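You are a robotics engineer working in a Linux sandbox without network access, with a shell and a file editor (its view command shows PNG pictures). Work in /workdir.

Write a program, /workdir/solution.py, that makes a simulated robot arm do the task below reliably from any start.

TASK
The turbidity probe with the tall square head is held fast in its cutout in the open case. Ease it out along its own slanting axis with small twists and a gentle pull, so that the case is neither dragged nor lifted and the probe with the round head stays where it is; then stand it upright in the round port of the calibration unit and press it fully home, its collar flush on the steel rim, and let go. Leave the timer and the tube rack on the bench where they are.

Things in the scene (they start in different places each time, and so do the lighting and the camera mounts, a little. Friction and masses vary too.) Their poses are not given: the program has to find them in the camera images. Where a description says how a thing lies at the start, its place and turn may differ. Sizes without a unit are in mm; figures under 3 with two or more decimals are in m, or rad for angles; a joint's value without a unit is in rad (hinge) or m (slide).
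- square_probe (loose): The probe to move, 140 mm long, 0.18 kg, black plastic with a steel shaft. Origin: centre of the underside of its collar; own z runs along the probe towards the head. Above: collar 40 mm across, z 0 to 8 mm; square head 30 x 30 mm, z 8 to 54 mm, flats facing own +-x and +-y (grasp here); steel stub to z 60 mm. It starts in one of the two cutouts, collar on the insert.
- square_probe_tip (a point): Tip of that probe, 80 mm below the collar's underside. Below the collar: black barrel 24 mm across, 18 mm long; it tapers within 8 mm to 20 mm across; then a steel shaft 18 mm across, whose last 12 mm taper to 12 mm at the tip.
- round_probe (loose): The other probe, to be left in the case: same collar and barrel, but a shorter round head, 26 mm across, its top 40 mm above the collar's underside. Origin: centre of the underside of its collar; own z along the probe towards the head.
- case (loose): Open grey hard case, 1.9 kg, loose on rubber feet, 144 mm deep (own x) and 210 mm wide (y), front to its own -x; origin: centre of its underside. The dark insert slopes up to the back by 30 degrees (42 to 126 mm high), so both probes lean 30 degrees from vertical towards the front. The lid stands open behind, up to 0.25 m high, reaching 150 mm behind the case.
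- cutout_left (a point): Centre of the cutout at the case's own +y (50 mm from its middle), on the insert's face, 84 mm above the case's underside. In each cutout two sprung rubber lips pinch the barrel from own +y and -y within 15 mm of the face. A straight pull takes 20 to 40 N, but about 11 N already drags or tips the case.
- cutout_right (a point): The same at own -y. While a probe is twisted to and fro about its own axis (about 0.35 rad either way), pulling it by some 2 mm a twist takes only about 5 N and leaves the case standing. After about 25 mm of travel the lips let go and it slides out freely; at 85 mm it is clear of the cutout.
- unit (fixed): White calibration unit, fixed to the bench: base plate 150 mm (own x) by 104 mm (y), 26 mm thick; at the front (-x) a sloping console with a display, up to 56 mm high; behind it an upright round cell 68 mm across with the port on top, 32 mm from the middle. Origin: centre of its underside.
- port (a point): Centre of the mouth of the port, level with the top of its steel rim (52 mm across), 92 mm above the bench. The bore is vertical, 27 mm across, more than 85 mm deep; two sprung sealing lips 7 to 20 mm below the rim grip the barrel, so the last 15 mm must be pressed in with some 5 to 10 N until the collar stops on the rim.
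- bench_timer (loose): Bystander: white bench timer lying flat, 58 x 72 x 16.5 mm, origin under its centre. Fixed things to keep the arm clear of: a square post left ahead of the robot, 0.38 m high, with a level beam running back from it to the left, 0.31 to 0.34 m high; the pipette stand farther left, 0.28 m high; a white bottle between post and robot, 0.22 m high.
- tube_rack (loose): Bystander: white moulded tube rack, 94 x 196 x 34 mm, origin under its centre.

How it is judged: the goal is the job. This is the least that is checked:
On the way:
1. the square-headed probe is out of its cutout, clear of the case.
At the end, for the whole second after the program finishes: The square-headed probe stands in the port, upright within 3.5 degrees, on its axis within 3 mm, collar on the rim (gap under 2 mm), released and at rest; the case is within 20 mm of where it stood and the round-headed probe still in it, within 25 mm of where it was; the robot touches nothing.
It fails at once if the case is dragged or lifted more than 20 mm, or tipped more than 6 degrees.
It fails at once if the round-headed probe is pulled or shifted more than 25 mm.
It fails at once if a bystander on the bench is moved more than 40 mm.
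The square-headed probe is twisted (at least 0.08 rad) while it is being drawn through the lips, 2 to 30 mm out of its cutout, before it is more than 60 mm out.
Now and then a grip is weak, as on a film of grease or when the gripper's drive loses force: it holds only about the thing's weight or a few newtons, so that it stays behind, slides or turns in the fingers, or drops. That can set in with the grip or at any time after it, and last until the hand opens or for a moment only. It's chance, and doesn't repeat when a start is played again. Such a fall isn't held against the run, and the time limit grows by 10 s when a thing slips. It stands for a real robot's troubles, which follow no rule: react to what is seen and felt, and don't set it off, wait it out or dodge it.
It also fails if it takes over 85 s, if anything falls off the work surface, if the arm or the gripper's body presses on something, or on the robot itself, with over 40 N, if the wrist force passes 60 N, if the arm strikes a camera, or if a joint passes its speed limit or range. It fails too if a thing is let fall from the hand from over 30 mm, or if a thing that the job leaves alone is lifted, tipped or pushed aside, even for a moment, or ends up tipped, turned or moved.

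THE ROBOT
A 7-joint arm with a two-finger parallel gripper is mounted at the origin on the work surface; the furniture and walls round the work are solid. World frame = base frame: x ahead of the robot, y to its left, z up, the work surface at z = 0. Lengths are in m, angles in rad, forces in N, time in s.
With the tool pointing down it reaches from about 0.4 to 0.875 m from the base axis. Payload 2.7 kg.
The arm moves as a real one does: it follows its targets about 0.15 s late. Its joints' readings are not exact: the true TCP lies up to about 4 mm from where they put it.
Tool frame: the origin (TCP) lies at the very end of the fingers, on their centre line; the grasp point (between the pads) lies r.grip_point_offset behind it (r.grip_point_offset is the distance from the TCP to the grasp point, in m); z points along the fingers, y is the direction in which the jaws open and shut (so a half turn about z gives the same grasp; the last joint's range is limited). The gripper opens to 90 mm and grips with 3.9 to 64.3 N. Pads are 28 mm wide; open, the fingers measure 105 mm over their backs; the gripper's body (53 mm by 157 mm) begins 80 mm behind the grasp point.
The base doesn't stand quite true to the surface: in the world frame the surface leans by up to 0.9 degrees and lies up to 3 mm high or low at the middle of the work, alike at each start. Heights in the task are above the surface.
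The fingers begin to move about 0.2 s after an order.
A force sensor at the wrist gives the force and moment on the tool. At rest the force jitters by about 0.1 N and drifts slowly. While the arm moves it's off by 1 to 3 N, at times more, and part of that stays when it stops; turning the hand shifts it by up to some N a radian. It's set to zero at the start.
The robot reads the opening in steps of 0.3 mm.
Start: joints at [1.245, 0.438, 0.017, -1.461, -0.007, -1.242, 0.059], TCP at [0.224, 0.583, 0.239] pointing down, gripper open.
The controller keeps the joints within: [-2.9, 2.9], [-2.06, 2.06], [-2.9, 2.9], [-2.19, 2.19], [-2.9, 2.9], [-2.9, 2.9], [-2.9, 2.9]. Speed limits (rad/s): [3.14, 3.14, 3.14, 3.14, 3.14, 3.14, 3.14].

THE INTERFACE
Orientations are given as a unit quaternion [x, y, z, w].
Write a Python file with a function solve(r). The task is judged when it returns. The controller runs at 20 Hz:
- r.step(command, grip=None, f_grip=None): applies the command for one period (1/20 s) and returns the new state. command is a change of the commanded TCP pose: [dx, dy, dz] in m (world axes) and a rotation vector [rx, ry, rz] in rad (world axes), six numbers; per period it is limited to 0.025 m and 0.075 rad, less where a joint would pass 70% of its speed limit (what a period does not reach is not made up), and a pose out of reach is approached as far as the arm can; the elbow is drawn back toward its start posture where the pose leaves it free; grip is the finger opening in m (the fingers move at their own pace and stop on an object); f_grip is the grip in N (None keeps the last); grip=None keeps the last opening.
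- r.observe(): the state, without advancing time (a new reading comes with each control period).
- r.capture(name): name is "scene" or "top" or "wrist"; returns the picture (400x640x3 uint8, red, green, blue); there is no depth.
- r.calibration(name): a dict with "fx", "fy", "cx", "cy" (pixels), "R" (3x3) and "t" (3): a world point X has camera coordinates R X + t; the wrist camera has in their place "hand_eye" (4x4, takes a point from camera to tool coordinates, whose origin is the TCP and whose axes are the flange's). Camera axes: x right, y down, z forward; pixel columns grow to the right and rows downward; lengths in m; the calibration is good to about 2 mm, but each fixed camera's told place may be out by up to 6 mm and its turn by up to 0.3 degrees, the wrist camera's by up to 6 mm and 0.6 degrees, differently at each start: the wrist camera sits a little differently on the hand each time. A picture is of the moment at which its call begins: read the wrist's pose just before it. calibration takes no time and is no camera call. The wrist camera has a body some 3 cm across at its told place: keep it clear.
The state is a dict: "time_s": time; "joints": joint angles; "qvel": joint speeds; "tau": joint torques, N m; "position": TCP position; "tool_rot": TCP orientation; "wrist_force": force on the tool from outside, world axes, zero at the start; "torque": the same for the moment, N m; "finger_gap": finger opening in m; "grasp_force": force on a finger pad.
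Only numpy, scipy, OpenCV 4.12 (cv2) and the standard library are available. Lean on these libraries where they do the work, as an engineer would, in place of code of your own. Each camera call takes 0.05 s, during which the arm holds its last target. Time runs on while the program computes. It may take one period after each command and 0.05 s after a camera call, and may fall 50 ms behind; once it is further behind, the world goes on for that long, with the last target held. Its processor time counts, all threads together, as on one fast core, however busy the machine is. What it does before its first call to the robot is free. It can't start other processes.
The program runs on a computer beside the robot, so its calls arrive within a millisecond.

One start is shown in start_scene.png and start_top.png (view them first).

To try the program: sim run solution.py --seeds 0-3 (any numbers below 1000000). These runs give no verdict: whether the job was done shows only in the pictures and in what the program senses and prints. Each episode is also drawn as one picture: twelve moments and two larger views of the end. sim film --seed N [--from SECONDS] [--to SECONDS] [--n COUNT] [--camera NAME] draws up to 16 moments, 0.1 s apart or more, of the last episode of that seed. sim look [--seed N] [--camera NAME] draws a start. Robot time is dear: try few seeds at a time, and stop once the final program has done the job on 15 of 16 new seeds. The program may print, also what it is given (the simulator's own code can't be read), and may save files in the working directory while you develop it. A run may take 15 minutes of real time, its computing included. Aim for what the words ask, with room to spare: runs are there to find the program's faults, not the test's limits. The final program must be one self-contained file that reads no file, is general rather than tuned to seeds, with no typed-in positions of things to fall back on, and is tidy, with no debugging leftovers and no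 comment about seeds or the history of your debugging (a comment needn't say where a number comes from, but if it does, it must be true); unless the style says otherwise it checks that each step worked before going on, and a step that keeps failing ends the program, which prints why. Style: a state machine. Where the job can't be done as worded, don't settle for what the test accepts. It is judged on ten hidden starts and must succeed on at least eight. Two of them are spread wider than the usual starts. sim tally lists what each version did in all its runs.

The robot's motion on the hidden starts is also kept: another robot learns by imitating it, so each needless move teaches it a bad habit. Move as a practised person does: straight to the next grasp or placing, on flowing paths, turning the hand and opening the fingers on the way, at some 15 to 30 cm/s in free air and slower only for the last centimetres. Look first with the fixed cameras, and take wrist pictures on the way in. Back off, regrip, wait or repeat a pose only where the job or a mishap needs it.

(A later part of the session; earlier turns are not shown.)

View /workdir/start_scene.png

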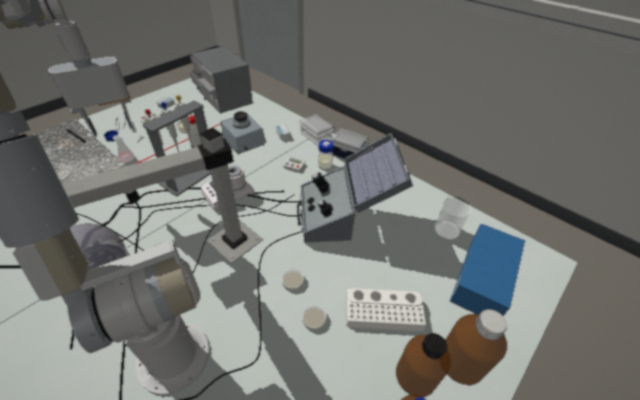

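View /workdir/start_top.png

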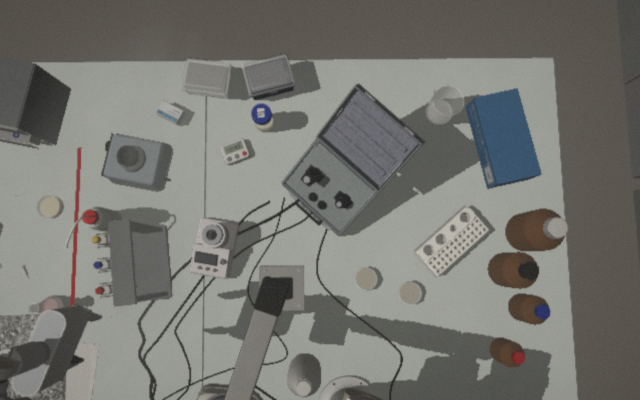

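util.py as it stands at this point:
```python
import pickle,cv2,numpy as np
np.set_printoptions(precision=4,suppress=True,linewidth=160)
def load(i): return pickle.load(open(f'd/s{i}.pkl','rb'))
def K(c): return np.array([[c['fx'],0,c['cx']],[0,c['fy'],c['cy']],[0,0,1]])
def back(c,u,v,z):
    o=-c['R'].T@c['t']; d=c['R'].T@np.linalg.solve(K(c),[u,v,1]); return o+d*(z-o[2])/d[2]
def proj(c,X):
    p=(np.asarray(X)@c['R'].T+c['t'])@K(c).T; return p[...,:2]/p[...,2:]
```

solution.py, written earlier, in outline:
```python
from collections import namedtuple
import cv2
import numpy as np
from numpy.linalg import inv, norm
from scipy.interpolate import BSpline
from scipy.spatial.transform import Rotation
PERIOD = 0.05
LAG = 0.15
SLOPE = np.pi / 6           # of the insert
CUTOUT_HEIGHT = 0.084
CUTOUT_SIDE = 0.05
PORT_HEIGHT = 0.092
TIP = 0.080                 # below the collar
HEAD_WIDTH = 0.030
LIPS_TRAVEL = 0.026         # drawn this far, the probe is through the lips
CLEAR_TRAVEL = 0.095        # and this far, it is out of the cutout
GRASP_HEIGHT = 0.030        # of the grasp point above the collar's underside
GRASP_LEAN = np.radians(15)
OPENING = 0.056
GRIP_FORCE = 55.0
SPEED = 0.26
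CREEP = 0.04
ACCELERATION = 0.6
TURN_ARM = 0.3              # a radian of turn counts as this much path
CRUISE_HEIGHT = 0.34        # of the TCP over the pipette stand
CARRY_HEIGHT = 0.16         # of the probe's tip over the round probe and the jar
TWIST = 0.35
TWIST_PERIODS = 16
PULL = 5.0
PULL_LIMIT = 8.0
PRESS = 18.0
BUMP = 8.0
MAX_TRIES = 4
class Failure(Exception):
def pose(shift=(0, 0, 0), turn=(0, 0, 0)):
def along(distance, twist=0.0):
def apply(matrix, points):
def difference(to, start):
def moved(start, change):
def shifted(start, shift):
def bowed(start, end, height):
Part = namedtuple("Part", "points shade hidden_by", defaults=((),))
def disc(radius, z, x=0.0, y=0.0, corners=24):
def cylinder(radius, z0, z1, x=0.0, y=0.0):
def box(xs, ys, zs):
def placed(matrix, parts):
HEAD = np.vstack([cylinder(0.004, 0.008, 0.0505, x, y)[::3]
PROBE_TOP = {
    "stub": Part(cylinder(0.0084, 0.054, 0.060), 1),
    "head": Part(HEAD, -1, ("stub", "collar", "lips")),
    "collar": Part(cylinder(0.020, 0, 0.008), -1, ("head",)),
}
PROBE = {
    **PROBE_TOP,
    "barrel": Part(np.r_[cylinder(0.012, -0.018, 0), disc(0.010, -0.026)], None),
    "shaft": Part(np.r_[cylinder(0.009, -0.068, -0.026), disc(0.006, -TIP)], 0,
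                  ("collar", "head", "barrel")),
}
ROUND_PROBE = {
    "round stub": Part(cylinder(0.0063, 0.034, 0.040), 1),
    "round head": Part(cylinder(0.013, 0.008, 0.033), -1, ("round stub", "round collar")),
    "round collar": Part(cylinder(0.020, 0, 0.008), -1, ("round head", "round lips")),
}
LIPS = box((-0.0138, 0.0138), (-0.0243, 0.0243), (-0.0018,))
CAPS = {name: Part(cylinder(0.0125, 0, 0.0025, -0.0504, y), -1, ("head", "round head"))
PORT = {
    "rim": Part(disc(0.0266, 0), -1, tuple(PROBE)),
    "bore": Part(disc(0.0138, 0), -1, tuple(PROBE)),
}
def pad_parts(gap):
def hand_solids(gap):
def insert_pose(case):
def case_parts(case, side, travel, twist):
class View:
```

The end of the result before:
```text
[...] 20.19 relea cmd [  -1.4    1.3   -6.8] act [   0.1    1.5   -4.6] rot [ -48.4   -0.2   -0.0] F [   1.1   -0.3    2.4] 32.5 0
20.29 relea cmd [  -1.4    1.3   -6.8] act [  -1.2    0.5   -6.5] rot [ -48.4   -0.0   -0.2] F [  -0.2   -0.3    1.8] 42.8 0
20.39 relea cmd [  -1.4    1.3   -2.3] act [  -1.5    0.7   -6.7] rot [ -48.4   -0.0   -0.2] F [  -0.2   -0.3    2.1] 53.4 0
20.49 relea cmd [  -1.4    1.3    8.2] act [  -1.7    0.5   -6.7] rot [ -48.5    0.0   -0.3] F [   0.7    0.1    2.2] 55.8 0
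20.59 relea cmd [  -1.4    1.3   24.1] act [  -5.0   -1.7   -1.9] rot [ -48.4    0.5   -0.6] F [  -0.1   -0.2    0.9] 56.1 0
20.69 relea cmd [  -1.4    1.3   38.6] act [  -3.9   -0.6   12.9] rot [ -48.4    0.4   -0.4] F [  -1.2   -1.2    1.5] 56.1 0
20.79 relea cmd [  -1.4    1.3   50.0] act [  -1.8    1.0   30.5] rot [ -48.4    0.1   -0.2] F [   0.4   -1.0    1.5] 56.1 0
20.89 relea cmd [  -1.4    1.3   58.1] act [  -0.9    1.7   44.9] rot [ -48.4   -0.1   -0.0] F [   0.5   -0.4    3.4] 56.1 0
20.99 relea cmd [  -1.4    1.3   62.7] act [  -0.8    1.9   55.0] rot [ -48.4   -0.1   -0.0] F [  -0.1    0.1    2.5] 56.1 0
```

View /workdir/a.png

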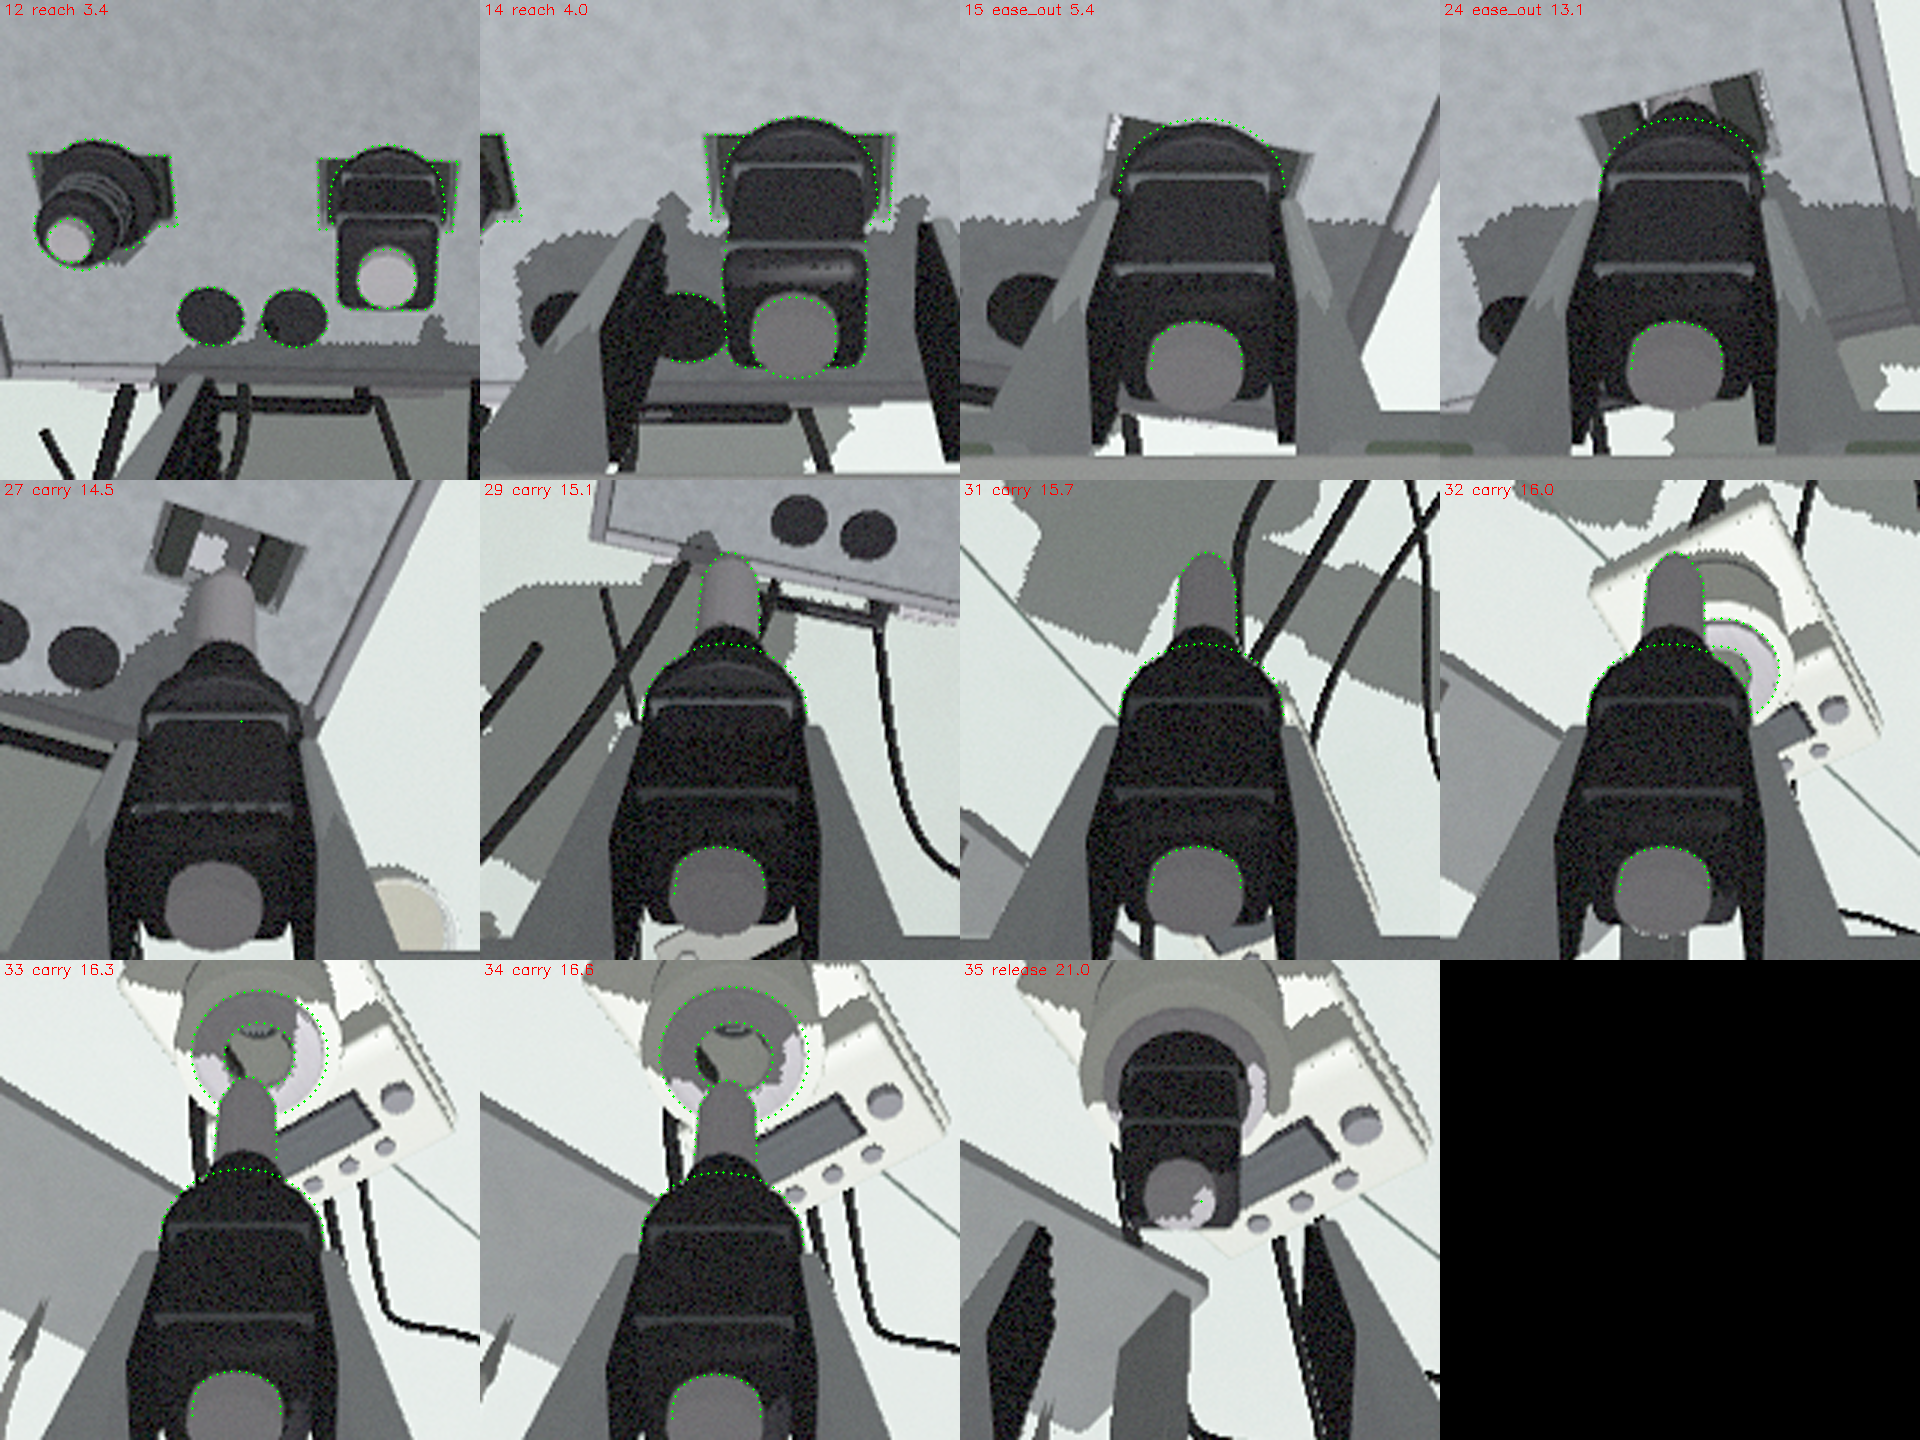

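```bash
cd /workdir; cat > ex2.py <<'E'
import numpy as np, pickle
S={'__name__':'sol'}; exec(open('solution.py').read(),S); globals().update({k:v for k,v in S.items() if k not in('solve','__name__')})
def solve(r):
    j=Job(r); j.survey(); arm=j.arm
    lift=shifted(arm.target,(0,0,.1))
    G=lambda d:along(.03)@pose(turn=(0,np.radians(d),0))@pose(turn=(np.pi,0,0))@along(.0115)
    top=j.in_cutout(.09,0)@G(0)
    arm.glide(lambda:[lift,bowed(lift,top,.34),top])
    out={}
    for d,n,A in((0,16,.35),(7,16,.35),(15,16,.35),(7,24,.35),(7,14,.25)):
        arm.glide(lambda:[j.in_cutout(.09,0)@G(d)]); arm.wait(lambda:False,.8)
        tw=0;L=[]
        for goal in(A,-A,A,-A,0):
            m=n if abs(goal-tw)>1.5*A else int(n*.7)
            for t in tw+(goal-tw)*(1-np.cos(np.linspace(0,np.pi,m+1)[1:]))/2:
                arm.step(j.in_cutout(.09,t)@G(d)); L.append((arm.state,inv(j.in_cutout(.09,0))@arm.tool@inv(G(d)),t))
            tw=goal
        out[d,n,A]=L
    pickle.dump(out,open('d/tw.pkl','wb'))
E
sim run ex2.py --seeds 0-0; python3 - <<'E'
from util import *
out=pickle.load(open('d/tw.pkl','rb'))
im=np.full((1250,1600,3),255,'u1')
for r,(k,L) in enumerate(out.items()):
    E=np.array([l[1][:3,3] for l in L])*1000; Q=np.array([l[0]['joints'] for l in L]); F=np.array([l[0]['wrist_force'] for l in L])
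    print(k,'ptp',np.ptp(E,axis=0),'q',np.ptp(Q,axis=0),'F',F.std(0))
    y=125+250*r; cv2.line(im,(0,y),(1600,y),(0,0,0)); cv2.putText(im,str(k),(5,y-100),0,.6,(0,0,0))
    for c,v in zip(((0,0,255),(0,160,0),(255,0,0),(150,150,150)),list(E.T*25)+[np.array([l[2] for l in L])*200]):
        cv2.polylines(im,[np.c_[np.arange(len(v))*14,y-v].astype('i4')],False,c,2)
cv2.imwrite('a.png',im)
print(np.array([l[0]['joints'] for l in out[0,16,.35]])[::3])
E
```

View /workdir/a.png

```text
seed 0: ran (29.22 s, 0.07 s of it while the program computed)
  peaks (forces smoothed over 0.04 s; joint_speed as a share of its limit): {'wrist_N': 1.13, 'joint_speed': 0.37}
seed 0 drawn, picture: /workdir/pics/film_24_0.png
1 run
(0, 16, 0.35) ptp [1.5814 8.3239 2.3532] q [0.1151 0.0546 0.1688 0.0296 0.1327 0.0275 0.6225] F [0.7772 0.7034 0.4471]
(7, 16, 0.35) ptp [3.4797 6.7042 4.5426] q [0.1077 0.0081 0.1524 0.0371 0.0803 0.1145 0.5989] F [0.8334 0.9024 0.4127]
(15, 16, 0.35) ptp [2.2036 7.3979 7.4101] q [0.0888 0.0478 0.1434 0.1071 0.0918 0.2225 0.5556] F [0.7726 0.8151 0.4417]
(7, 24, 0.35) ptp [4.8594 7.2194 5.4604] q [0.1039 0.0077 0.1487 0.0339 0.0764 0.1202 0.6112] F [0.8508 0.799  0.3628]
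(7, 14, 0.25) ptp [3.7776 6.6645 4.5932] q [0.072  0.0001 0.1023 0.0224 0.0501 0.0818 0.4132] F [0.6107 0.6285 0.3109]
[[ 0.8417  0.5741 -0.4995 -1.6932 -0.3368 -0.8486  1.5843]
 [ 0.8333  0.5689 -0.4867 -1.6957 -0.3482 -0.8518  1.5726]
 [ 0.814   0.558  -0.4574 -1.7015 -0.3728 -0.8563  1.4965]
 [ 0.789   0.5448 -0.4205 -1.7087 -0.4018 -0.8618  1.389 ]
 [ 0.7721  0.5363 -0.3959 -1.7134 -0.4201 -0.8656  1.3228]
 [ 0.77    0.5352 -0.3928 -1.714  -0.4223 -0.8664  1.3439]
 [ 0.782   0.5365 -0.4084 -1.714  -0.4096 -0.8664  1.4552]
 [ 0.8056  0.5476 -0.4446 -1.7103 -0.3807 -0.8642  1.6177]
 [ 0.8287  0.5607 -0.4796 -1.7031 -0.3518 -0.8593  1.7777]
 [ 0.8416  0.5685 -0.4994 -1.6991 -0.3354 -0.8568  1.8835]
 [ 0.8424  0.569  -0.5008 -1.6981 -0.3343 -0.8554  1.9044]
 [ 0.8274  0.5671 -0.4794 -1.698  -0.3553 -0.8553  1.8295]
 [ 0.7972  0.5527 -0.4327 -1.7022 -0.3929 -0.8587  1.6871]
 [ 0.7636  0.5363 -0.3839 -1.712  -0.43   -0.8665  1.5251]
 [ 0.7379  0.5246 -0.3472 -1.7191 -0.4564 -0.8725  1.3998]
 [ 0.7275  0.5198 -0.3322 -1.7222 -0.4668 -0.8755  1.3553]
 [ 0.7296  0.5196 -0.3335 -1.7228 -0.4667 -0.876   1.4071]
 [ 0.7487  0.522  -0.3607 -1.7227 -0.4459 -0.8761  1.5412]
 [ 0.775   0.5337 -0.3995 -1.7169 -0.4168 -0.8706  1.7101]
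 [ 0.7973  0.545  -0.4322 -1.7103 -0.3915 -0.8658  1.8578]
 [ 0.8067  0.5501 -0.4462 -1.7075 -0.3808 -0.8638  1.9362]
 [ 0.8046  0.5502 -0.4448 -1.7071 -0.3815 -0.863   1.9225]
 [ 0.7856  0.547  -0.4165 -1.7071 -0.4055 -0.8629  1.8299]
 [ 0.7632  0.5369 -0.3831 -1.7109 -0.4302 -0.8665  1.727 ]]
```

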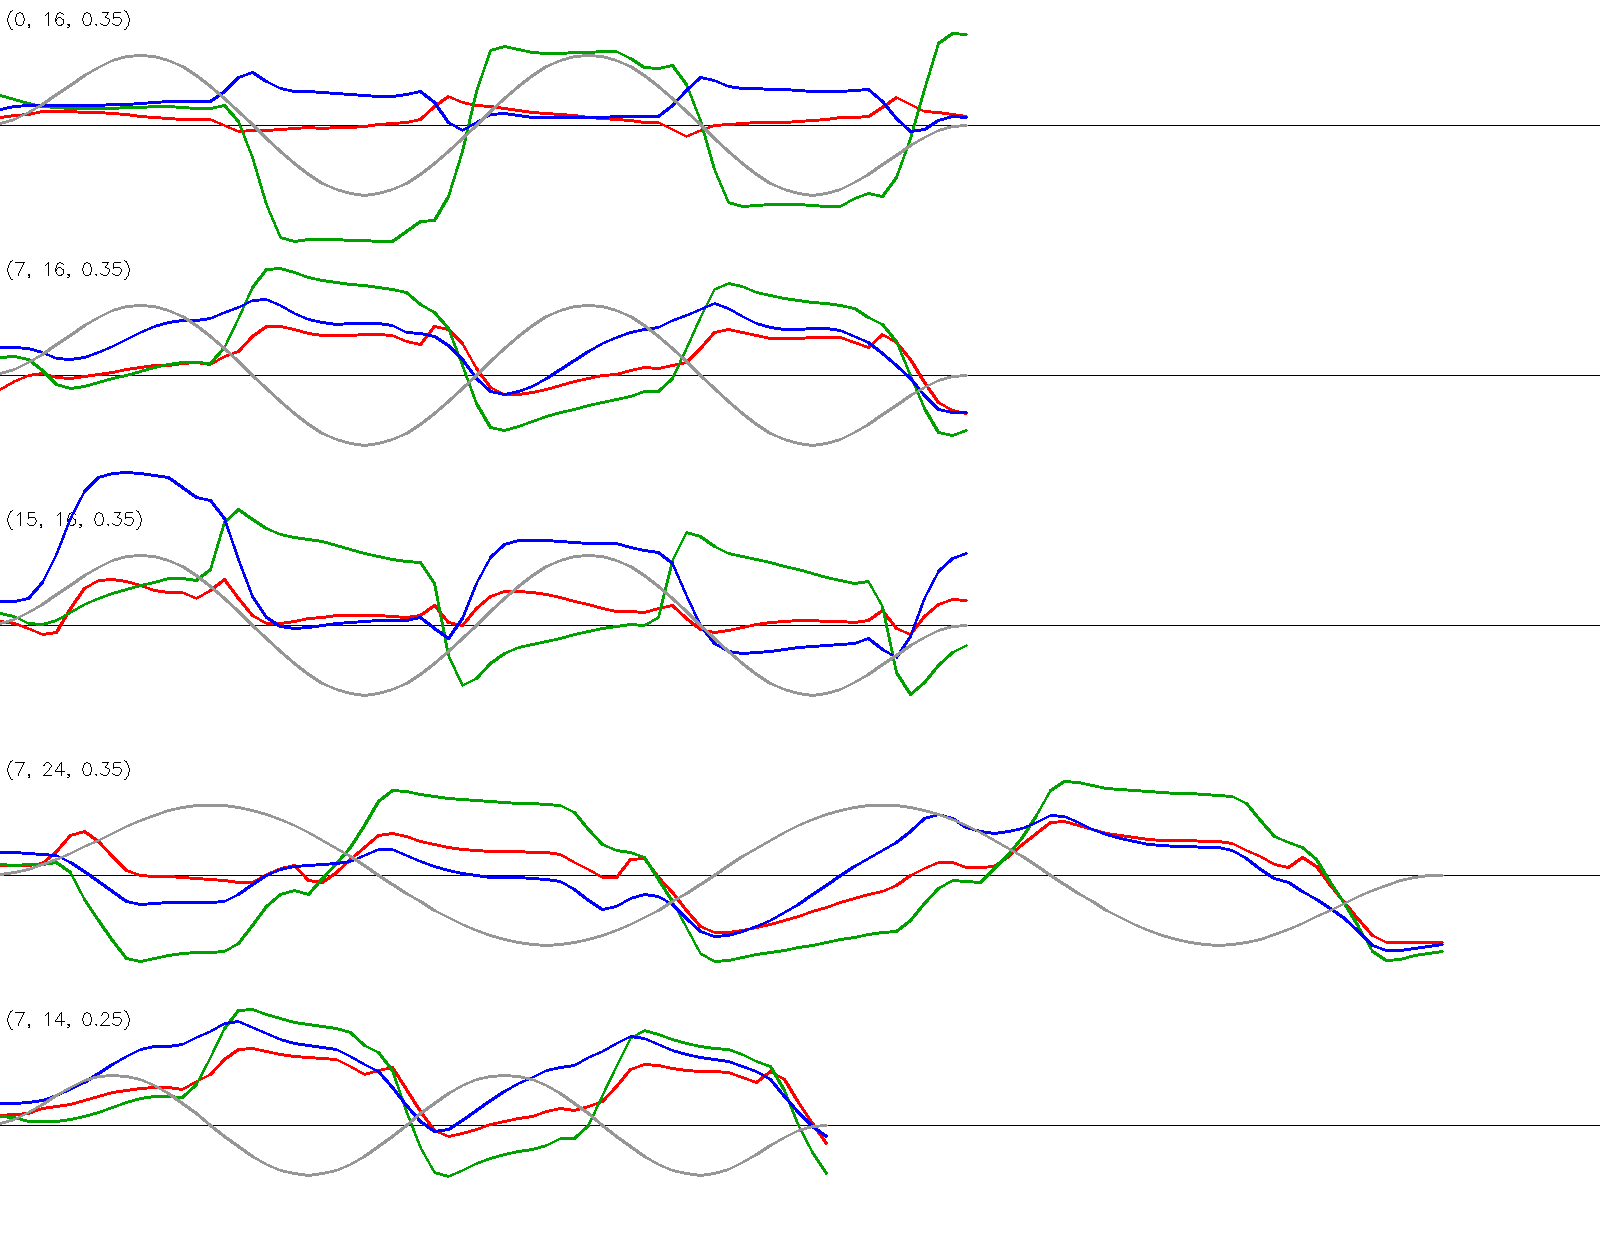

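```bash
cd /workdir; cat > kin.py <<'E'
from util import *
import solution as S
from scipy.spatial.transform import Rotation as Ro
AX=np.array([(0,0,1),(0,1,0),(0,0,1),(0,-1,0),(0,0,1),(0,-1,0),(0,0,1)],float)
LINK=np.array([(0,.0707,.2588),(0,0,0),(0,-.0598,.4993),(0,0,0),(0,-.0437,.4342),(0,0,0),(0,0,.3317)])
def fk(q):
    R=np.eye(3);p=np.zeros(3);A=[];O=[]
    for a,l,t in zip(AX,LINK,q):
        A.append(R@a);O.append(p);R=R@cv2.Rodrigues(a*t)[0];p=p+R@l
    A=np.array(A);T=np.eye(4);T[:3,:3]=R@np.diag([-1,-1,1]);T[:3,3]=p
    return T,np.r_[np.cross(A,p-np.array(O)).T,A.T],np.array(O)
def simik(q0,Ts,k):
    q=q0.copy();out=[]
    for T in Ts:
        for it in range(3):
            F,J,_=fk(q);Jp=np.linalg.pinv(J); q=q+Jp@S.difference(T,F)
            if it==0: q=q+k*(np.eye(7)-Jp@J)@(q0-q)
        out.append(q)
    return np.array(out)
if __name__=='__main__':
  im=np.full((1400,1800,3),255,'u1')
  for seed,col in((3,(0,0,255)),(2,(255,0,0))):
    L=pickle.load(open(f'd/r{seed}.pkl','rb'))['L']
    Q=np.array([l[0]['joints'] for l in L]);t=np.array([l[0]['time_s'] for l in L])
    for k in(0,.005,.01,.02,.03,.05):
        C=simik(Q[0],[l[1] for l in L],k)
        print(k,np.array([np.std(np.interp(t-.16,t,C[:,j])-Q[:,j]) for j in range(7)]))
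E
python3 kin.py
```

```text
0 [0.0775 0.022  0.1057 0.0192 0.0531 0.0252 0.0444]
0.005 [0.1047 0.0365 0.1463 0.0259 0.0821 0.0352 0.0685]
0.01 [0.1062 0.0405 0.1488 0.0267 0.0944 0.0353 0.0795]
0.02 [0.0997 0.0421 0.1387 0.0259 0.1049 0.0323 0.0893]
0.03 [0.0947 0.0422 0.131  0.0252 0.1092 0.0305 0.0933]
0.05 [0.0898 0.0418 0.1232 0.0246 0.1123 0.0293 0.0963]
0 [0.0751 0.0322 0.1213 0.0263 0.0984 0.0311 0.0756]
0.005 [0.0936 0.0454 0.1553 0.0326 0.1281 0.0377 0.0991]
0.01 [0.0977 0.0517 0.1599 0.0338 0.1392 0.0364 0.11  ]
0.02 [0.0985 0.0565 0.1576 0.0338 0.1468 0.0331 0.1183]
0.03 [0.0979 0.058  0.1548 0.0335 0.1489 0.0315 0.1208]
0.05 [0.0968 0.0587 0.1511 0.033  0.1498 0.0304 0.1221]
```

```bash
cd /workdir; python3 - <<'E'
from kin import *
Ls=[pickle.load(open(f'd/r{s}.pkl','rb'))['L'] for s in(2,3)]+[pickle.load(open(f'd/e{s}.pkl','rb'))[0] for s in(0,6)]+list(pickle.load(open('d/tw.pkl','rb')).values())
q0=Ls[0][0][0]['joints']
A=[];B=[]
for li,L in enumerate(Ls):
    Q=np.array([l[0]['joints'] for l in L])
    for i in range(0,len(Q)-4,4):
        q=(Q[i]+Q[i+4])/2; n=np.linalg.svd(fk(q)[1])[2][-1]; n*=np.sign(n[2]); dq=(Q[i+4]-Q[i])
        A.append(np.r_[n*dq,n*(q0-q)]); 
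        if li==3 and i%12==0 or li==1 and i%8==0 and i<200: print(li,i,n,'%.4f %.4f'%(n@dq/4,n@(q0-q)),np.abs(dq).max().round(3))
A=np.array(A); y=A[:,:7].sum(1)
for cols in([7,8,9,10,11,12,13],[0,1,3,4,5,6,7,8,9,10,11,12,13]):
    x=np.linalg.lstsq(A[:,cols],y,rcond=None)[0];print(x,np.std(y),np.std(y-A[:,cols]@x))
E
```

```text
1 0 [-0.5078 -0.1165  0.7324 -0.1368 -0.3248  0.015   0.2601] -0.0003 0.0006 0.018
1 8 [-0.5133 -0.1223  0.7481 -0.1358 -0.2978  0.0123  0.2336] 0.0006 -0.0036 0.071
1 16 [-0.5041 -0.1414  0.751  -0.1332 -0.3043  0.0076  0.2269] 0.0031 -0.0183 0.104
1 24 [-0.5006 -0.1592  0.7422 -0.1291 -0.3187  0.0027  0.2345] 0.0041 -0.0487 0.117
1 32 [-0.5336 -0.1736  0.7266 -0.1199 -0.2989 -0.0077  0.2311] 0.0057 -0.0993 0.11
1 40 [-0.5742 -0.1777  0.7115 -0.1104 -0.2712 -0.0183  0.2155] 0.0051 -0.1470 0.077
1 48 [-0.58   -0.1863  0.6897 -0.1054 -0.2941 -0.0234  0.2348] 0.0069 -0.2297 0.096
1 56 [-0.4816 -0.2005  0.6077 -0.1123 -0.4508 -0.0041  0.3778] 0.0020 -0.4123 0.084
1 64 [-0.4307 -0.1895  0.5558 -0.1153 -0.5143  0.0111  0.4381] 0.0015 -0.4811 0.022
1 72 [-0.4186 -0.1845  0.5416 -0.1159 -0.5286  0.0143  0.452 ] 0.0008 -0.5037 0.003
1 80 [-0.4199 -0.1833  0.5423 -0.1161 -0.5277  0.0133  0.4515] 0.0015 -0.5134 0.005
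1 88 [-0.4361 -0.1828  0.5589 -0.1172 -0.5106 -0.0085  0.4354] 0.0024 -0.5045 0.12
1 96 [-0.4421 -0.1827  0.5666 -0.1178 -0.5028 -0.0151  0.428 ] 0.0016 -0.5100 0.1
1 104 [-0.4106 -0.1776  0.5263 -0.1153 -0.5402  0.0291  0.4658] 0.0008 -0.5765 0.11
1 112 [-0.4127 -0.1781  0.5268 -0.1148 -0.5388  0.0297  0.4649] -0.0009 -0.5692 0.101
1 120 [-0.4526 -0.1826  0.5746 -0.1175 -0.4921 -0.0169  0.4188] 0.0019 -0.5116 0.102
1 128 [-0.4552 -0.1817  0.5785 -0.118  -0.4881 -0.0197  0.4154] 0.0021 -0.5241 0.102
1 136 [-0.4232 -0.1768  0.5368 -0.1157 -0.5289  0.0242  0.4558] 0.0006 -0.5933 0.111
1 144 [-0.4245 -0.1769  0.5362 -0.1152 -0.5285  0.025   0.4559] -0.0010 -0.5865 0.103
1 152 [-0.4636 -0.1806  0.5832 -0.1177 -0.4804 -0.0202  0.4089] 0.0016 -0.5266 0.103
1 160 [-0.4657 -0.1797  0.5867 -0.1182 -0.4768 -0.0226  0.4059] 0.0019 -0.5384 0.103
1 168 [-0.4341 -0.1758  0.5456 -0.116  -0.5189  0.0203  0.447 ] 0.0004 -0.6070 0.113
1 176 [-0.4358 -0.1763  0.5455 -0.1155 -0.5179  0.0209  0.4465] -0.0011 -0.5986 0.105
1 184 [-0.4739 -0.1791  0.5916 -0.1178 -0.4687 -0.0228  0.3991] 0.0015 -0.5371 0.105
1 192 [-0.4764 -0.1786  0.5954 -0.1182 -0.4643 -0.0254  0.3955] 0.0015 -0.5461 0.104
3 0 [-0.5076 -0.1164  0.7314 -0.1369 -0.3265  0.0151  0.2613] 0.0003 -0.0006 0.005
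3 12 [-0.5123 -0.1234  0.7424 -0.1357 -0.3075  0.0078  0.241 ] 0.0004 -0.0016 0.052
3 24 [-0.5158 -0.1385  0.7506 -0.1323 -0.2925 -0.007   0.2197] 0.0017 -0.0103 0.046
3 36 [-0.5327 -0.1586  0.7374 -0.1242 -0.2904 -0.0245  0.2165] 0.0029 -0.0493 0.067
3 48 [-0.5668 -0.1733  0.7167 -0.1125 -0.2771 -0.0469  0.2084] 0.0040 -0.1015 0.094
3 60 [-0.5789 -0.1886  0.6892 -0.1028 -0.2977 -0.0728  0.2233] 0.0043 -0.1941 0.085
3 72 [-0.5455 -0.2132  0.6475 -0.0973 -0.3715 -0.0991  0.2835] 0.0003 -0.3414 0.035
3 84 [-0.5248 -0.2221  0.6286 -0.0962 -0.4033 -0.1068  0.3112] -0.0000 -0.3985 0.0
3 96 [-0.473  -0.2254  0.5797 -0.0978 -0.4754 -0.1079  0.3771] -0.0006 -0.5414 0.043
3 108 [-0.4443 -0.2212  0.5487 -0.0987 -0.5122 -0.1034  0.4119] -0.0000 -0.6210 0.022
3 120 [-0.3947 -0.2114  0.4926 -0.0986 -0.5675 -0.0951  0.4649] -0.0000 -0.7426 0.002
3 132 [-0.3941 -0.2111  0.4919 -0.0986 -0.5681 -0.0949  0.4655] -0.0000 -0.7440 0.0
3 144 [-0.3915 -0.2103  0.4887 -0.0985 -0.5709 -0.0943  0.4681] -0.0000 -0.7502 0.008
3 156 [-0.3184 -0.1864  0.3995 -0.096  -0.6358 -0.0753  0.534 ] -0.0011 -0.9063 0.029
3 168 [-0.3052 -0.1824  0.384  -0.0955 -0.6449 -0.0698  0.5443] -0.0016 -0.9168 0.02
3 180 [-0.4348 -0.224   0.5411 -0.0983 -0.5207 -0.0998  0.421 ] -0.0001 -0.6099 0.074
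3 192 [-0.5166 -0.2255  0.6247 -0.0961 -0.4121 -0.1038  0.3197] -0.0013 -0.3821 0.041
3 204 [-0.5581 -0.186   0.6782 -0.1096 -0.3325 -0.0538  0.2617] 0.0049 -0.3043 0.175
3 216 [-0.537  -0.1517  0.7175 -0.1265 -0.3103 -0.0044  0.2479] 0.0026 -0.3236 0.109
3 228 [-0.4924 -0.1292  0.7354 -0.1369 -0.3382  0.0181  0.2582] 0.0025 -0.3294 0.026
3 240 [-0.4889 -0.1247  0.7351 -0.138  -0.3427  0.0198  0.2612] 0.0009 -0.3454 0.019
3 252 [-0.4834 -0.1223  0.7178 -0.1383 -0.368   0.021   0.2847] 0.0010 -0.3648 0.018
3 264 [-0.4833 -0.1206  0.716  -0.1385 -0.3703  0.0204  0.2872] 0.0007 -0.3757 0.002
3 276 [-0.4839 -0.1194  0.7161 -0.1386 -0.3696  0.0197  0.2872] 0.0006 -0.3835 0.002
[-0.0147  0.2651  0.1036  0.1626  0.0814  0.1113  0.0167] 0.007984921886748405 0.005185105946246483
[ 0.4304  0.2102  0.0279  0.2003  0.6389  0.1849 -0.0144  0.2964  0.0673  0.0328  0.0795  0.1933  0.0186] 0.007984921886748405 0.004341093225629059
```

```bash
cd /workdir; cat > idn.py <<'E'
from kin import *
sets={}
for s in(0,6):
    L=pickle.load(open(f'd/e{s}.pkl','rb'))[0]
    sets[f'e{s}']=[[(l[0],S.pose(l[1],Ro.from_quat(l[2]).as_rotvec())) for l in L]]
G=lambda d:S.along(.03)@S.pose(turn=(0,np.radians(d),0))@S.pose(turn=(np.pi,0,0))@S.along(.0115)
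sets['tw']=[]
for (d,n,A),L in pickle.load(open('d/tw.pkl','rb')).items():
    sets['tw'].append([(l[0],fk(l[0]['joints'])[0]@np.linalg.inv(G(d))@np.linalg.inv(l[1])@S.along(0,l[2])@G(d)) for l in L])
for name,LL in sets.items():
    A=[];B=[]
    for L in LL:
        t=np.array([l[0]['time_s'] for l in L]);V=np.array([l[0]['qvel'] for l in L]);Ac=np.gradient(V,t,axis=0)
        for i,(s,T) in enumerate(L):
            if i<3 or i>len(L)-2 or (abs(np.diff(t[i-3:i+2])-.05)>.01).any() and name=='tw': continue
            F,J,_=fk(s['joints']); w=np.r_[1,1,1,.3,.3,.3]*(1 if (abs(V[i])>.008).all() else .2)
            A.append(w[:,None]*np.hstack([J*V[i],J*Ac[i],J*np.tanh(V[i]/.004),J]));B.append(w*S.difference(T,F))
    A=np.vstack(A);B=np.hstack(B);x=np.linalg.lstsq(A,B,rcond=None)[0]
    print(name,np.std(B),np.std(B-A@x));print(x.reshape(4,7)*1000)
L=sets['tw'][0]
for s,T in L[8:50]: print(s['qvel'][:6].round(3),s['tau'].round(1))
E
python3 idn.py
```

```text
e0 0.008520383379865675 0.0009588549731837885
[[108.7044 194.4995 124.4206 155.6756 139.4566 161.0934 144.4059]
 [  7.9834  13.4708   6.8208   7.3165   6.7558   0.0701   6.618 ]
 [  5.6557  -1.7717   5.9037  -0.3307   0.9139  -1.489    0.5983]
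 [  2.7888   1.9619  -7.731   -2.8884   4.7333   3.5159  -3.7182]]
e6 0.008628626732853181 0.0008303582003014788
[[140.2212 166.172  144.642  147.1303 162.0314 142.7306 153.3783]
 [  5.2441  10.8908   6.5164   7.4832   8.6481   1.9227   7.9138]
 [  0.3811   0.5868   1.1822   0.2301   0.9421   0.8079  -1.0811]
 [  3.5121   3.4954  -5.2707  -0.7561   5.5674   2.1405  -4.0291]]
tw 0.00878397360570536 0.0005965640930307856
[[137.7037 163.6665 139.5755 139.1112 143.1906 143.7656 147.9586]
 [  4.6435  10.2464   5.5717   6.8873   4.6161   5.3471   7.3287]
 [  3.4244   3.6513   5.3106   4.6043   3.753    2.734   -0.8273]
 [  2.8054   2.2635  -5.7345   0.0589   5.5607   2.9888  -3.4654]]
[-0.17  -0.088  0.247 -0.048 -0.194 -0.037] [ -6.5 -40.5   2.8   4.8  -2.9  -1.5  -0.4]
[-0.153 -0.079  0.228 -0.044 -0.175 -0.035] [ -5.8 -39.9   2.3   4.9  -2.8  -1.5  -0.4]
[-0.132 -0.066  0.191 -0.037 -0.143 -0.03 ] [ -5.3 -39.3   1.8   5.   -2.8  -1.5  -0.4]
[-0.099 -0.049  0.143 -0.026 -0.106 -0.021] [ -4.8 -38.9   1.3   5.1  -2.7  -1.4  -0.4]
[-0.059 -0.031  0.087 -0.015 -0.062 -0.016] [ -4.3 -38.5   0.9   5.2  -2.7  -1.5  -0.3]
[-0.019 -0.008  0.026 -0.006 -0.017 -0.009] [ -4.1 -38.3   0.5   5.3  -2.7  -1.5  -0.2]
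[ 0.001 -0.001  0.001 -0.001 -0.002 -0.   ] [  0.1 -35.5  -2.3   5.8  -2.3  -1.4   0.4]
[ 0.003  0.001 -0.003  0.001 -0.002  0.001] [  8.6 -29.4  -9.3   7.2  -1.   -1.2   0.4]
[ 0.061  0.    -0.063  0.001  0.037  0.001] [  8.8 -21.4 -13.9   9.1   0.7  -0.7   0.5]
[ 0.106  0.004 -0.15   0.003  0.136 -0.002] [  8.2 -13.9 -13.7  11.4   0.5  -0.2   0.5]
[ 0.134  0.04  -0.205  0.002  0.166  0.001] [  7.9 -12.7 -12.9  14.1   0.5   0.5   0.5]
[ 0.153  0.07  -0.239  0.012  0.189  0.001] [  7.7 -13.6 -12.4  16.    0.5   1.1   0.5]
[ 0.164  0.085 -0.253  0.037  0.205  0.026] [  7.4 -14.7 -12.1  15.8   0.4   1.6   0.5]
[ 0.169  0.092 -0.254  0.05   0.207  0.042] [  7.  -15.4 -12.   15.3   0.4   1.4   0.5]
[ 0.164  0.091 -0.246  0.051  0.203  0.035] [  6.5 -16.  -11.8  14.9   0.4   1.3   0.5]
[ 0.151  0.086 -0.227  0.046  0.189  0.031] [  6.  -16.6 -11.5  14.8   0.4   1.4   0.5]
[ 0.129  0.078 -0.197  0.041  0.164  0.026] [  5.6 -17.2 -11.1  14.7   0.4   1.4   0.5]
[ 0.104  0.06  -0.157  0.032  0.132  0.021] [  5.1 -17.7 -10.8  14.6   0.3   1.4   0.4]
[ 0.069  0.046 -0.11   0.019  0.09   0.014] [  4.8 -18.2 -10.4  14.6   0.3   1.4   0.4]
[ 0.036  0.023 -0.058  0.012  0.047  0.005] [  4.5 -18.6  -9.9  14.5   0.2   1.4   0.4]
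[ 0.001  0.003 -0.005  0.003  0.006  0.006] [  4.6 -17.9 -10.1  14.8   0.3   1.4   0.4]
[ 0.001 -0.     0.002  0.009 -0.001  0.015] [ -1.6 -19.6  -6.4  15.   -0.3   1.3   0.3]
[-0.014  0.     0.002  0.006 -0.     0.006] [ -9.3 -25.1   1.7  14.4  -2.1   1.3  -0.4]
[-0.079  0.003  0.095  0.002 -0.123 -0.001] [ -9.4 -34.9   5.7  12.9  -3.1   1.   -0.4]
[-0.128 -0.013  0.199 -0.003 -0.192 -0.002] [ -8.5 -44.4   5.3  10.   -2.9   0.3  -0.5]
[-0.166 -0.058  0.268 -0.001 -0.221 -0.001] [ -8.4 -45.5   4.3   6.6  -3.   -0.5  -0.5]
[-0.192 -0.089  0.306 -0.005 -0.25   0.002] [ -8.3 -44.3   3.8   3.6  -3.   -1.4  -0.5]
[-0.211 -0.109  0.327 -0.046 -0.261 -0.044] [ -8.1 -42.7   3.7   3.5  -2.9  -1.7  -0.5]
[-0.225 -0.115  0.334 -0.063 -0.26  -0.058] [ -7.6 -41.7   3.6   4.2  -2.9  -1.5  -0.5]
[-0.23  -0.113  0.334 -0.068 -0.256 -0.054] [ -7.1 -41.    3.5   4.6  -2.9  -1.5  -0.5]
[-0.223 -0.108  0.322 -0.064 -0.245 -0.052] [ -6.6 -40.5   3.3   4.8  -2.9  -1.5  -0.5]
[-0.208 -0.097  0.3   -0.059 -0.221 -0.05 ] [ -6.1 -40.1   3.    4.9  -2.8  -1.5  -0.5]
[-0.186 -0.087  0.266 -0.052 -0.193 -0.042] [ -5.7 -39.7   2.7   4.9  -2.8  -1.5  -0.5]
[-0.158 -0.071  0.227 -0.045 -0.16  -0.036] [ -5.3 -39.3   2.3   5.   -2.8  -1.5  -0.4]
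[-0.125 -0.056  0.178 -0.035 -0.125 -0.031] [ -4.9 -39.1   1.9   5.1  -2.8  -1.5  -0.4]
[-0.088 -0.038  0.126 -0.024 -0.086 -0.02 ] [ -4.6 -38.8   1.6   5.2  -2.7  -1.5  -0.4]
[-0.049 -0.023  0.074 -0.016 -0.055 -0.016] [ -4.4 -39.2   1.5   4.9  -2.7  -1.5  -0.3]
[-0.014 -0.01   0.021 -0.014 -0.015 -0.013] [ -4.2 -39.1   1.1   5.   -2.7  -1.5  -0.2]
[-0.002 -0.002 -0.001 -0.006  0.001 -0.004] [  1.  -38.5  -1.9   5.2  -2.3  -1.5   0.4]
[ 0.011  0.    -0.003  0.001 -0.003 -0.004] [  9.1 -32.9  -9.6   6.3  -0.9  -1.2   0.4]
[ 0.071 -0.002 -0.073  0.001  0.042 -0.001] [  8.9 -25.4 -13.6   8.3   0.7  -0.7   0.5]
[ 0.116  0.    -0.16  -0.     0.138 -0.002] [  8.2 -16.4 -13.4  10.7   0.4  -0.1   0.5]
```

```bash
cd /workdir; python3 - <<'E'
from kin import *
from scipy.optimize import least_squares
R=[]
for s in(2,3):
    L=pickle.load(open(f'd/r{s}.pkl','rb'))['L']; R.append(([l[0] for l in L],[l[1] for l in L]))
for s in(0,6):
    L=pickle.load(open(f'd/e{s}.pkl','rb'))[0]; R.append(([l[0] for l in L],[S.pose(l[1],Ro.from_quat(l[2]).as_rotvec()) for l in L]))
q0=np.array([1.245, 0.438, 0.017, -1.461, -0.007, -1.242, 0.059])
A=[];Y=[];M=[];Sp=[]
for st,Ts in R:
    t=np.array([s['time_s'] for s in st]);Q=np.array([s['joints'] for s in st])
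    Qc=np.array([np.interp(t+.15,t,Q[:,j]) for j in range(7)]).T
    N=np.array([np.linalg.svd(fk(q)[1])[2][-1] for q in Qc]);N*=np.sign(N[:,2:3])
    dq=np.diff(Qc,axis=0);n=(N[1:]+N[:-1])/2
    mv=np.array([np.linalg.norm(S.difference(a,b)*[1,1,1,.3,.3,.3]) for a,b in zip(Ts[1:],Ts[:-1])])
    for i in range(0,len(dq)-8,8):
        s=slice(i,i+8); A.append(np.c_[n[s]*dq[s],n[s]*(q0-Qc[s]),n[s]*(q0-Qc[s])*(mv[s,None]>1e-6),n[s]*(q0-Qc[s])*mv[s,None]].sum(0))
A=np.array(A);y=A[:,:7].sum(1)
w=[0,1,3,4,5,6]
for nm,cols in(('always',range(7,14)),('moving',range(14,21)),('prop',range(21,28))):
  for ww in([],w):
    c=ww+list(cols);x=np.linalg.lstsq(A[:,c],y,rcond=None)[0];print(nm,x,np.std(y),np.std(y-A[:,c]@x))
E
```

```text
always [-0.0023  0.0633  0.0261  0.0432  0.0218  0.026   0.0029] 0.015808898999669262 0.009466357159648844
always [ 0.3771  0.1993  0.0353  0.1361  0.3784  0.1532 -0.0028  0.0731  0.0184  0.0125  0.0223  0.0491  0.004 ] 0.015808898999669262 0.00793033815352446
moving [-0.0042  0.074   0.0282  0.0472  0.0227  0.0333  0.0046] 0.015808898999669262 0.010645719356243822
moving [ 0.4125  0.2695  0.0193  0.1715  0.2936  0.1677 -0.0046  0.0803  0.0187  0.0124  0.0229  0.0592  0.0054] 0.015808898999669262 0.009115213152691395
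prop [-0.1591  6.0527  1.9744  2.763   1.2671  5.4368  0.4025] 0.015808898999669262 0.01122340614761499
prop [ 0.4448 -0.0372  0.116   0.2158  0.6651  0.2061 -0.2859  4.8201  1.0022  0.2499  1.4188  7.088   0.3668] 0.015808898999669262 0.010134330237480149
```

```bash
cd /workdir; cat > ex2.py <<'E'
import numpy as np, pickle
from scipy.optimize import brentq
S={'__name__':'sol'}; exec(open('solution.py').read(),S); globals().update({k:v for k,v in S.items() if k not in('solve','__name__')})
AX=np.array([(0,0,1),(0,1,0),(0,0,1),(0,-1,0),(0,0,1),(0,-1,0),(0,0,1)],float)
LINK=np.array([(0,.0707,.2588),(0,0,0),(0,-.0598,.4993),(0,0,0),(0,-.0437,.4342),(0,0,0),(0,0,.3317)])
def jac(q):
    R=np.eye(3);p=np.zeros(3);A=[];O=[]
    for a,l,t in zip(AX,LINK,q):
        A.append(R@a);O.append(p);R=R@cv2.Rodrigues(a*t)[0];p=p+R@l
    A=np.array(A);return np.r_[np.cross(A,p-np.array(O)).T,A.T]
B=np.array([3.4,3.7,5.3,4.6,3.8,2.7,2])*1e-3
def solve(r):
    j=Job(r); j.survey(); arm=j.arm
    lift=shifted(arm.target,(0,0,.1))
    G=lambda d:along(.03)@pose(turn=(0,np.radians(d),0))@pose(turn=(np.pi,0,0))@along(.0115)
    top=j.in_cutout(.09,0)@G(0)
    arm.glide(lambda:[lift,bowed(lift,top,.34),top])
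    out={}
    for d,n,A,mode in((0,16,.35,0),(0,16,.35,1),(15,16,.35,0),(15,16,.35,1),(8,16,.35,1)):
        arm.glide(lambda:[j.in_cutout(.09,0)@G(d)]); arm.wait(lambda:False,.5)
        tw=0;L=[];play=np.zeros(7);last=arm.target
        for goal in(A,-A,A,-A,0):
            m=n if abs(goal-tw)>1.5*A else int(n*.7)
            for t in tw+(goal-tw)*(1-np.cos(np.linspace(0,np.pi,m+1)[1:]))/2:
                T=j.in_cutout(.09,t)@G(d); J=jac(arm.state['joints']); m0=np.linalg.pinv(J)@difference(T,last); last=T
                nn=np.linalg.svd(J)[2][-1]
                new=lambda b:np.clip(play+10*(m0+b*nn),-B,B)
                play=new(brentq(lambda b:b+nn@(new(b)-play),-.05,.05) if mode else 0)
                arm.step(moved(T,J@play)); L.append((arm.state,inv(j.in_cutout(.09,0))@arm.tool@inv(G(d)),t))
            tw=goal
        out[d,n,A,mode]=L
    pickle.dump(out,open('d/tw2.pkl','wb'))
E
cat > plt.py <<'E'
from util import *
out=pickle.load(open('d/tw2.pkl','rb'))
im=np.full((250*len(out),1200,3),255,'u1')
for r,(k,L) in enumerate(out.items()):
    E=np.array([l[1][:3,3] for l in L])*1000
    print(k,'ptp',np.ptp(E,axis=0),E.std(0))
    y=125+250*r; cv2.line(im,(0,y),(1600,y),(0,0,0)); cv2.putText(im,str(k),(5,y-100),0,.6,(0,0,0))
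    for c,v in zip(((0,0,255),(0,160,0),(255,0,0),(150,150,150)),list(E.T*25)+[np.array([l[2] for l in L])*200]):
        cv2.polylines(im,[np.c_[np.arange(len(v))*14,y-v].astype('i4')],False,c,2)
cv2.imwrite('a.png',im)
E
sim run ex2.py --seeds 0-0; python3 plt.py
```

View /workdir/a.png

```text
seed 0: ran (26.39 s, 0.09 s of it while the program computed)
  peaks (forces smoothed over 0.04 s; joint_speed as a share of its limit): {'wrist_N': 1.11, 'joint_speed': 0.37}
seed 0 drawn, picture: /workdir/pics/film_25_0.png
1 run
(0, 16, 0.35, 0) ptp [1.6996 2.1328 2.8773] [0.4475 0.7038 0.7402]
(0, 16, 0.35, 1) ptp [1.8435 3.5012 1.9844] [0.4705 0.989  0.6502]
(15, 16, 0.35, 0) ptp [2.6297 4.2869 5.2596] [0.6986 1.0894 1.5959]
(15, 16, 0.35, 1) ptp [1.8722 3.5428 3.166 ] [0.5393 0.9132 0.9992]
(8, 16, 0.35, 1) ptp [1.8269 2.4648 3.1813] [0.435  0.6678 1.05  ]
```

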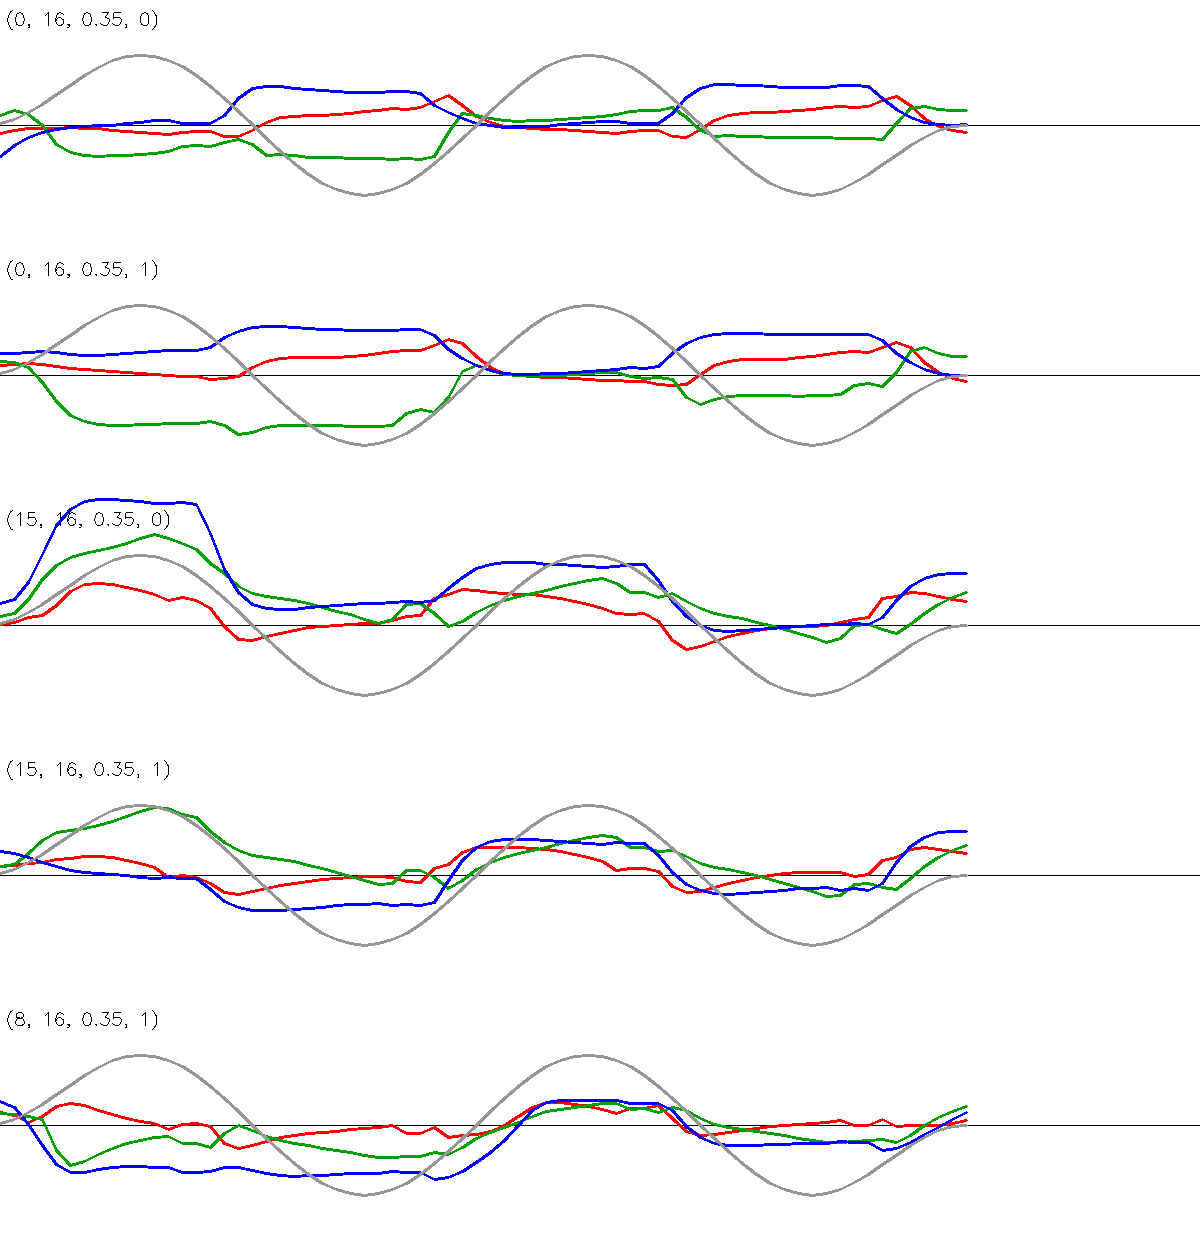

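```bash
cd /workdir; cat > idn2.py <<'E'
from kin import *
G=lambda d:S.along(.03)@S.pose(turn=(0,np.radians(d),0))@S.pose(turn=(np.pi,0,0))@S.along(.0115)
B0=np.array([3.4,3.7,5.3,4.6,3.8,2.7,2])*1e-3
for name,b0 in(('tw',0*B0),('tw2',B0)):
    A=[];B=[]
    for key,L in pickle.load(open(f'd/{name}.pkl','rb')).items():
        d=key[0]; a=[];b=[]
        t=np.array([l[0]['time_s'] for l in L]);V=np.array([l[0]['qvel'] for l in L]);Ac=np.gradient(V,t,axis=0)
        for i,l in enumerate(L):
            if i<14 or (abs(V[i])<.008).any(): continue
            F,J,_=fk(l[0]['joints']);T=F@np.linalg.inv(G(d))@np.linalg.inv(l[1])@S.along(0,l[2])@G(d)
            w=np.r_[1,1,1,.3,.3,.3]
            a.append(w[:,None]*np.c_[J@V[i],J@Ac[i],J*np.sign(V[i]),J[:,1]*V[i,1],J[:,1]*Ac[i,1]]);b.append(w*S.difference(T,F))
        if len(a)<10: continue
        a=np.array(a);b=np.array(b);tt=np.linspace(-1,1,len(a));P=np.c_[tt*0+1,tt];P=np.eye(len(a))-P@np.linalg.pinv(P)
        a=np.einsum('ij,jkl->ikl',P,a);b=P@b
        A+=list(a);B+=list(b)
    A=np.vstack(A);B=np.hstack(B);x=np.linalg.lstsq(A,B,rcond=None)[0]
    print(name,len(B),np.std(B-A@x),x[:2],(x[2:9]+b0)*1000,x[9:])
E
python3 idn2.py
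```

```text
tw 396 0.0003723011681814697 [0.1497 0.0066] [ 3.3992  6.9235  4.9033  4.8601  3.5164  3.9142 -2.9883] [-0.0133  0.0028]
tw2 1074 0.00038272507115714007 [0.1449 0.0066] [4.3109 6.2317 6.3811 4.764  4.6862 4.6472 1.4387] [-0.0058  0.0011]
```

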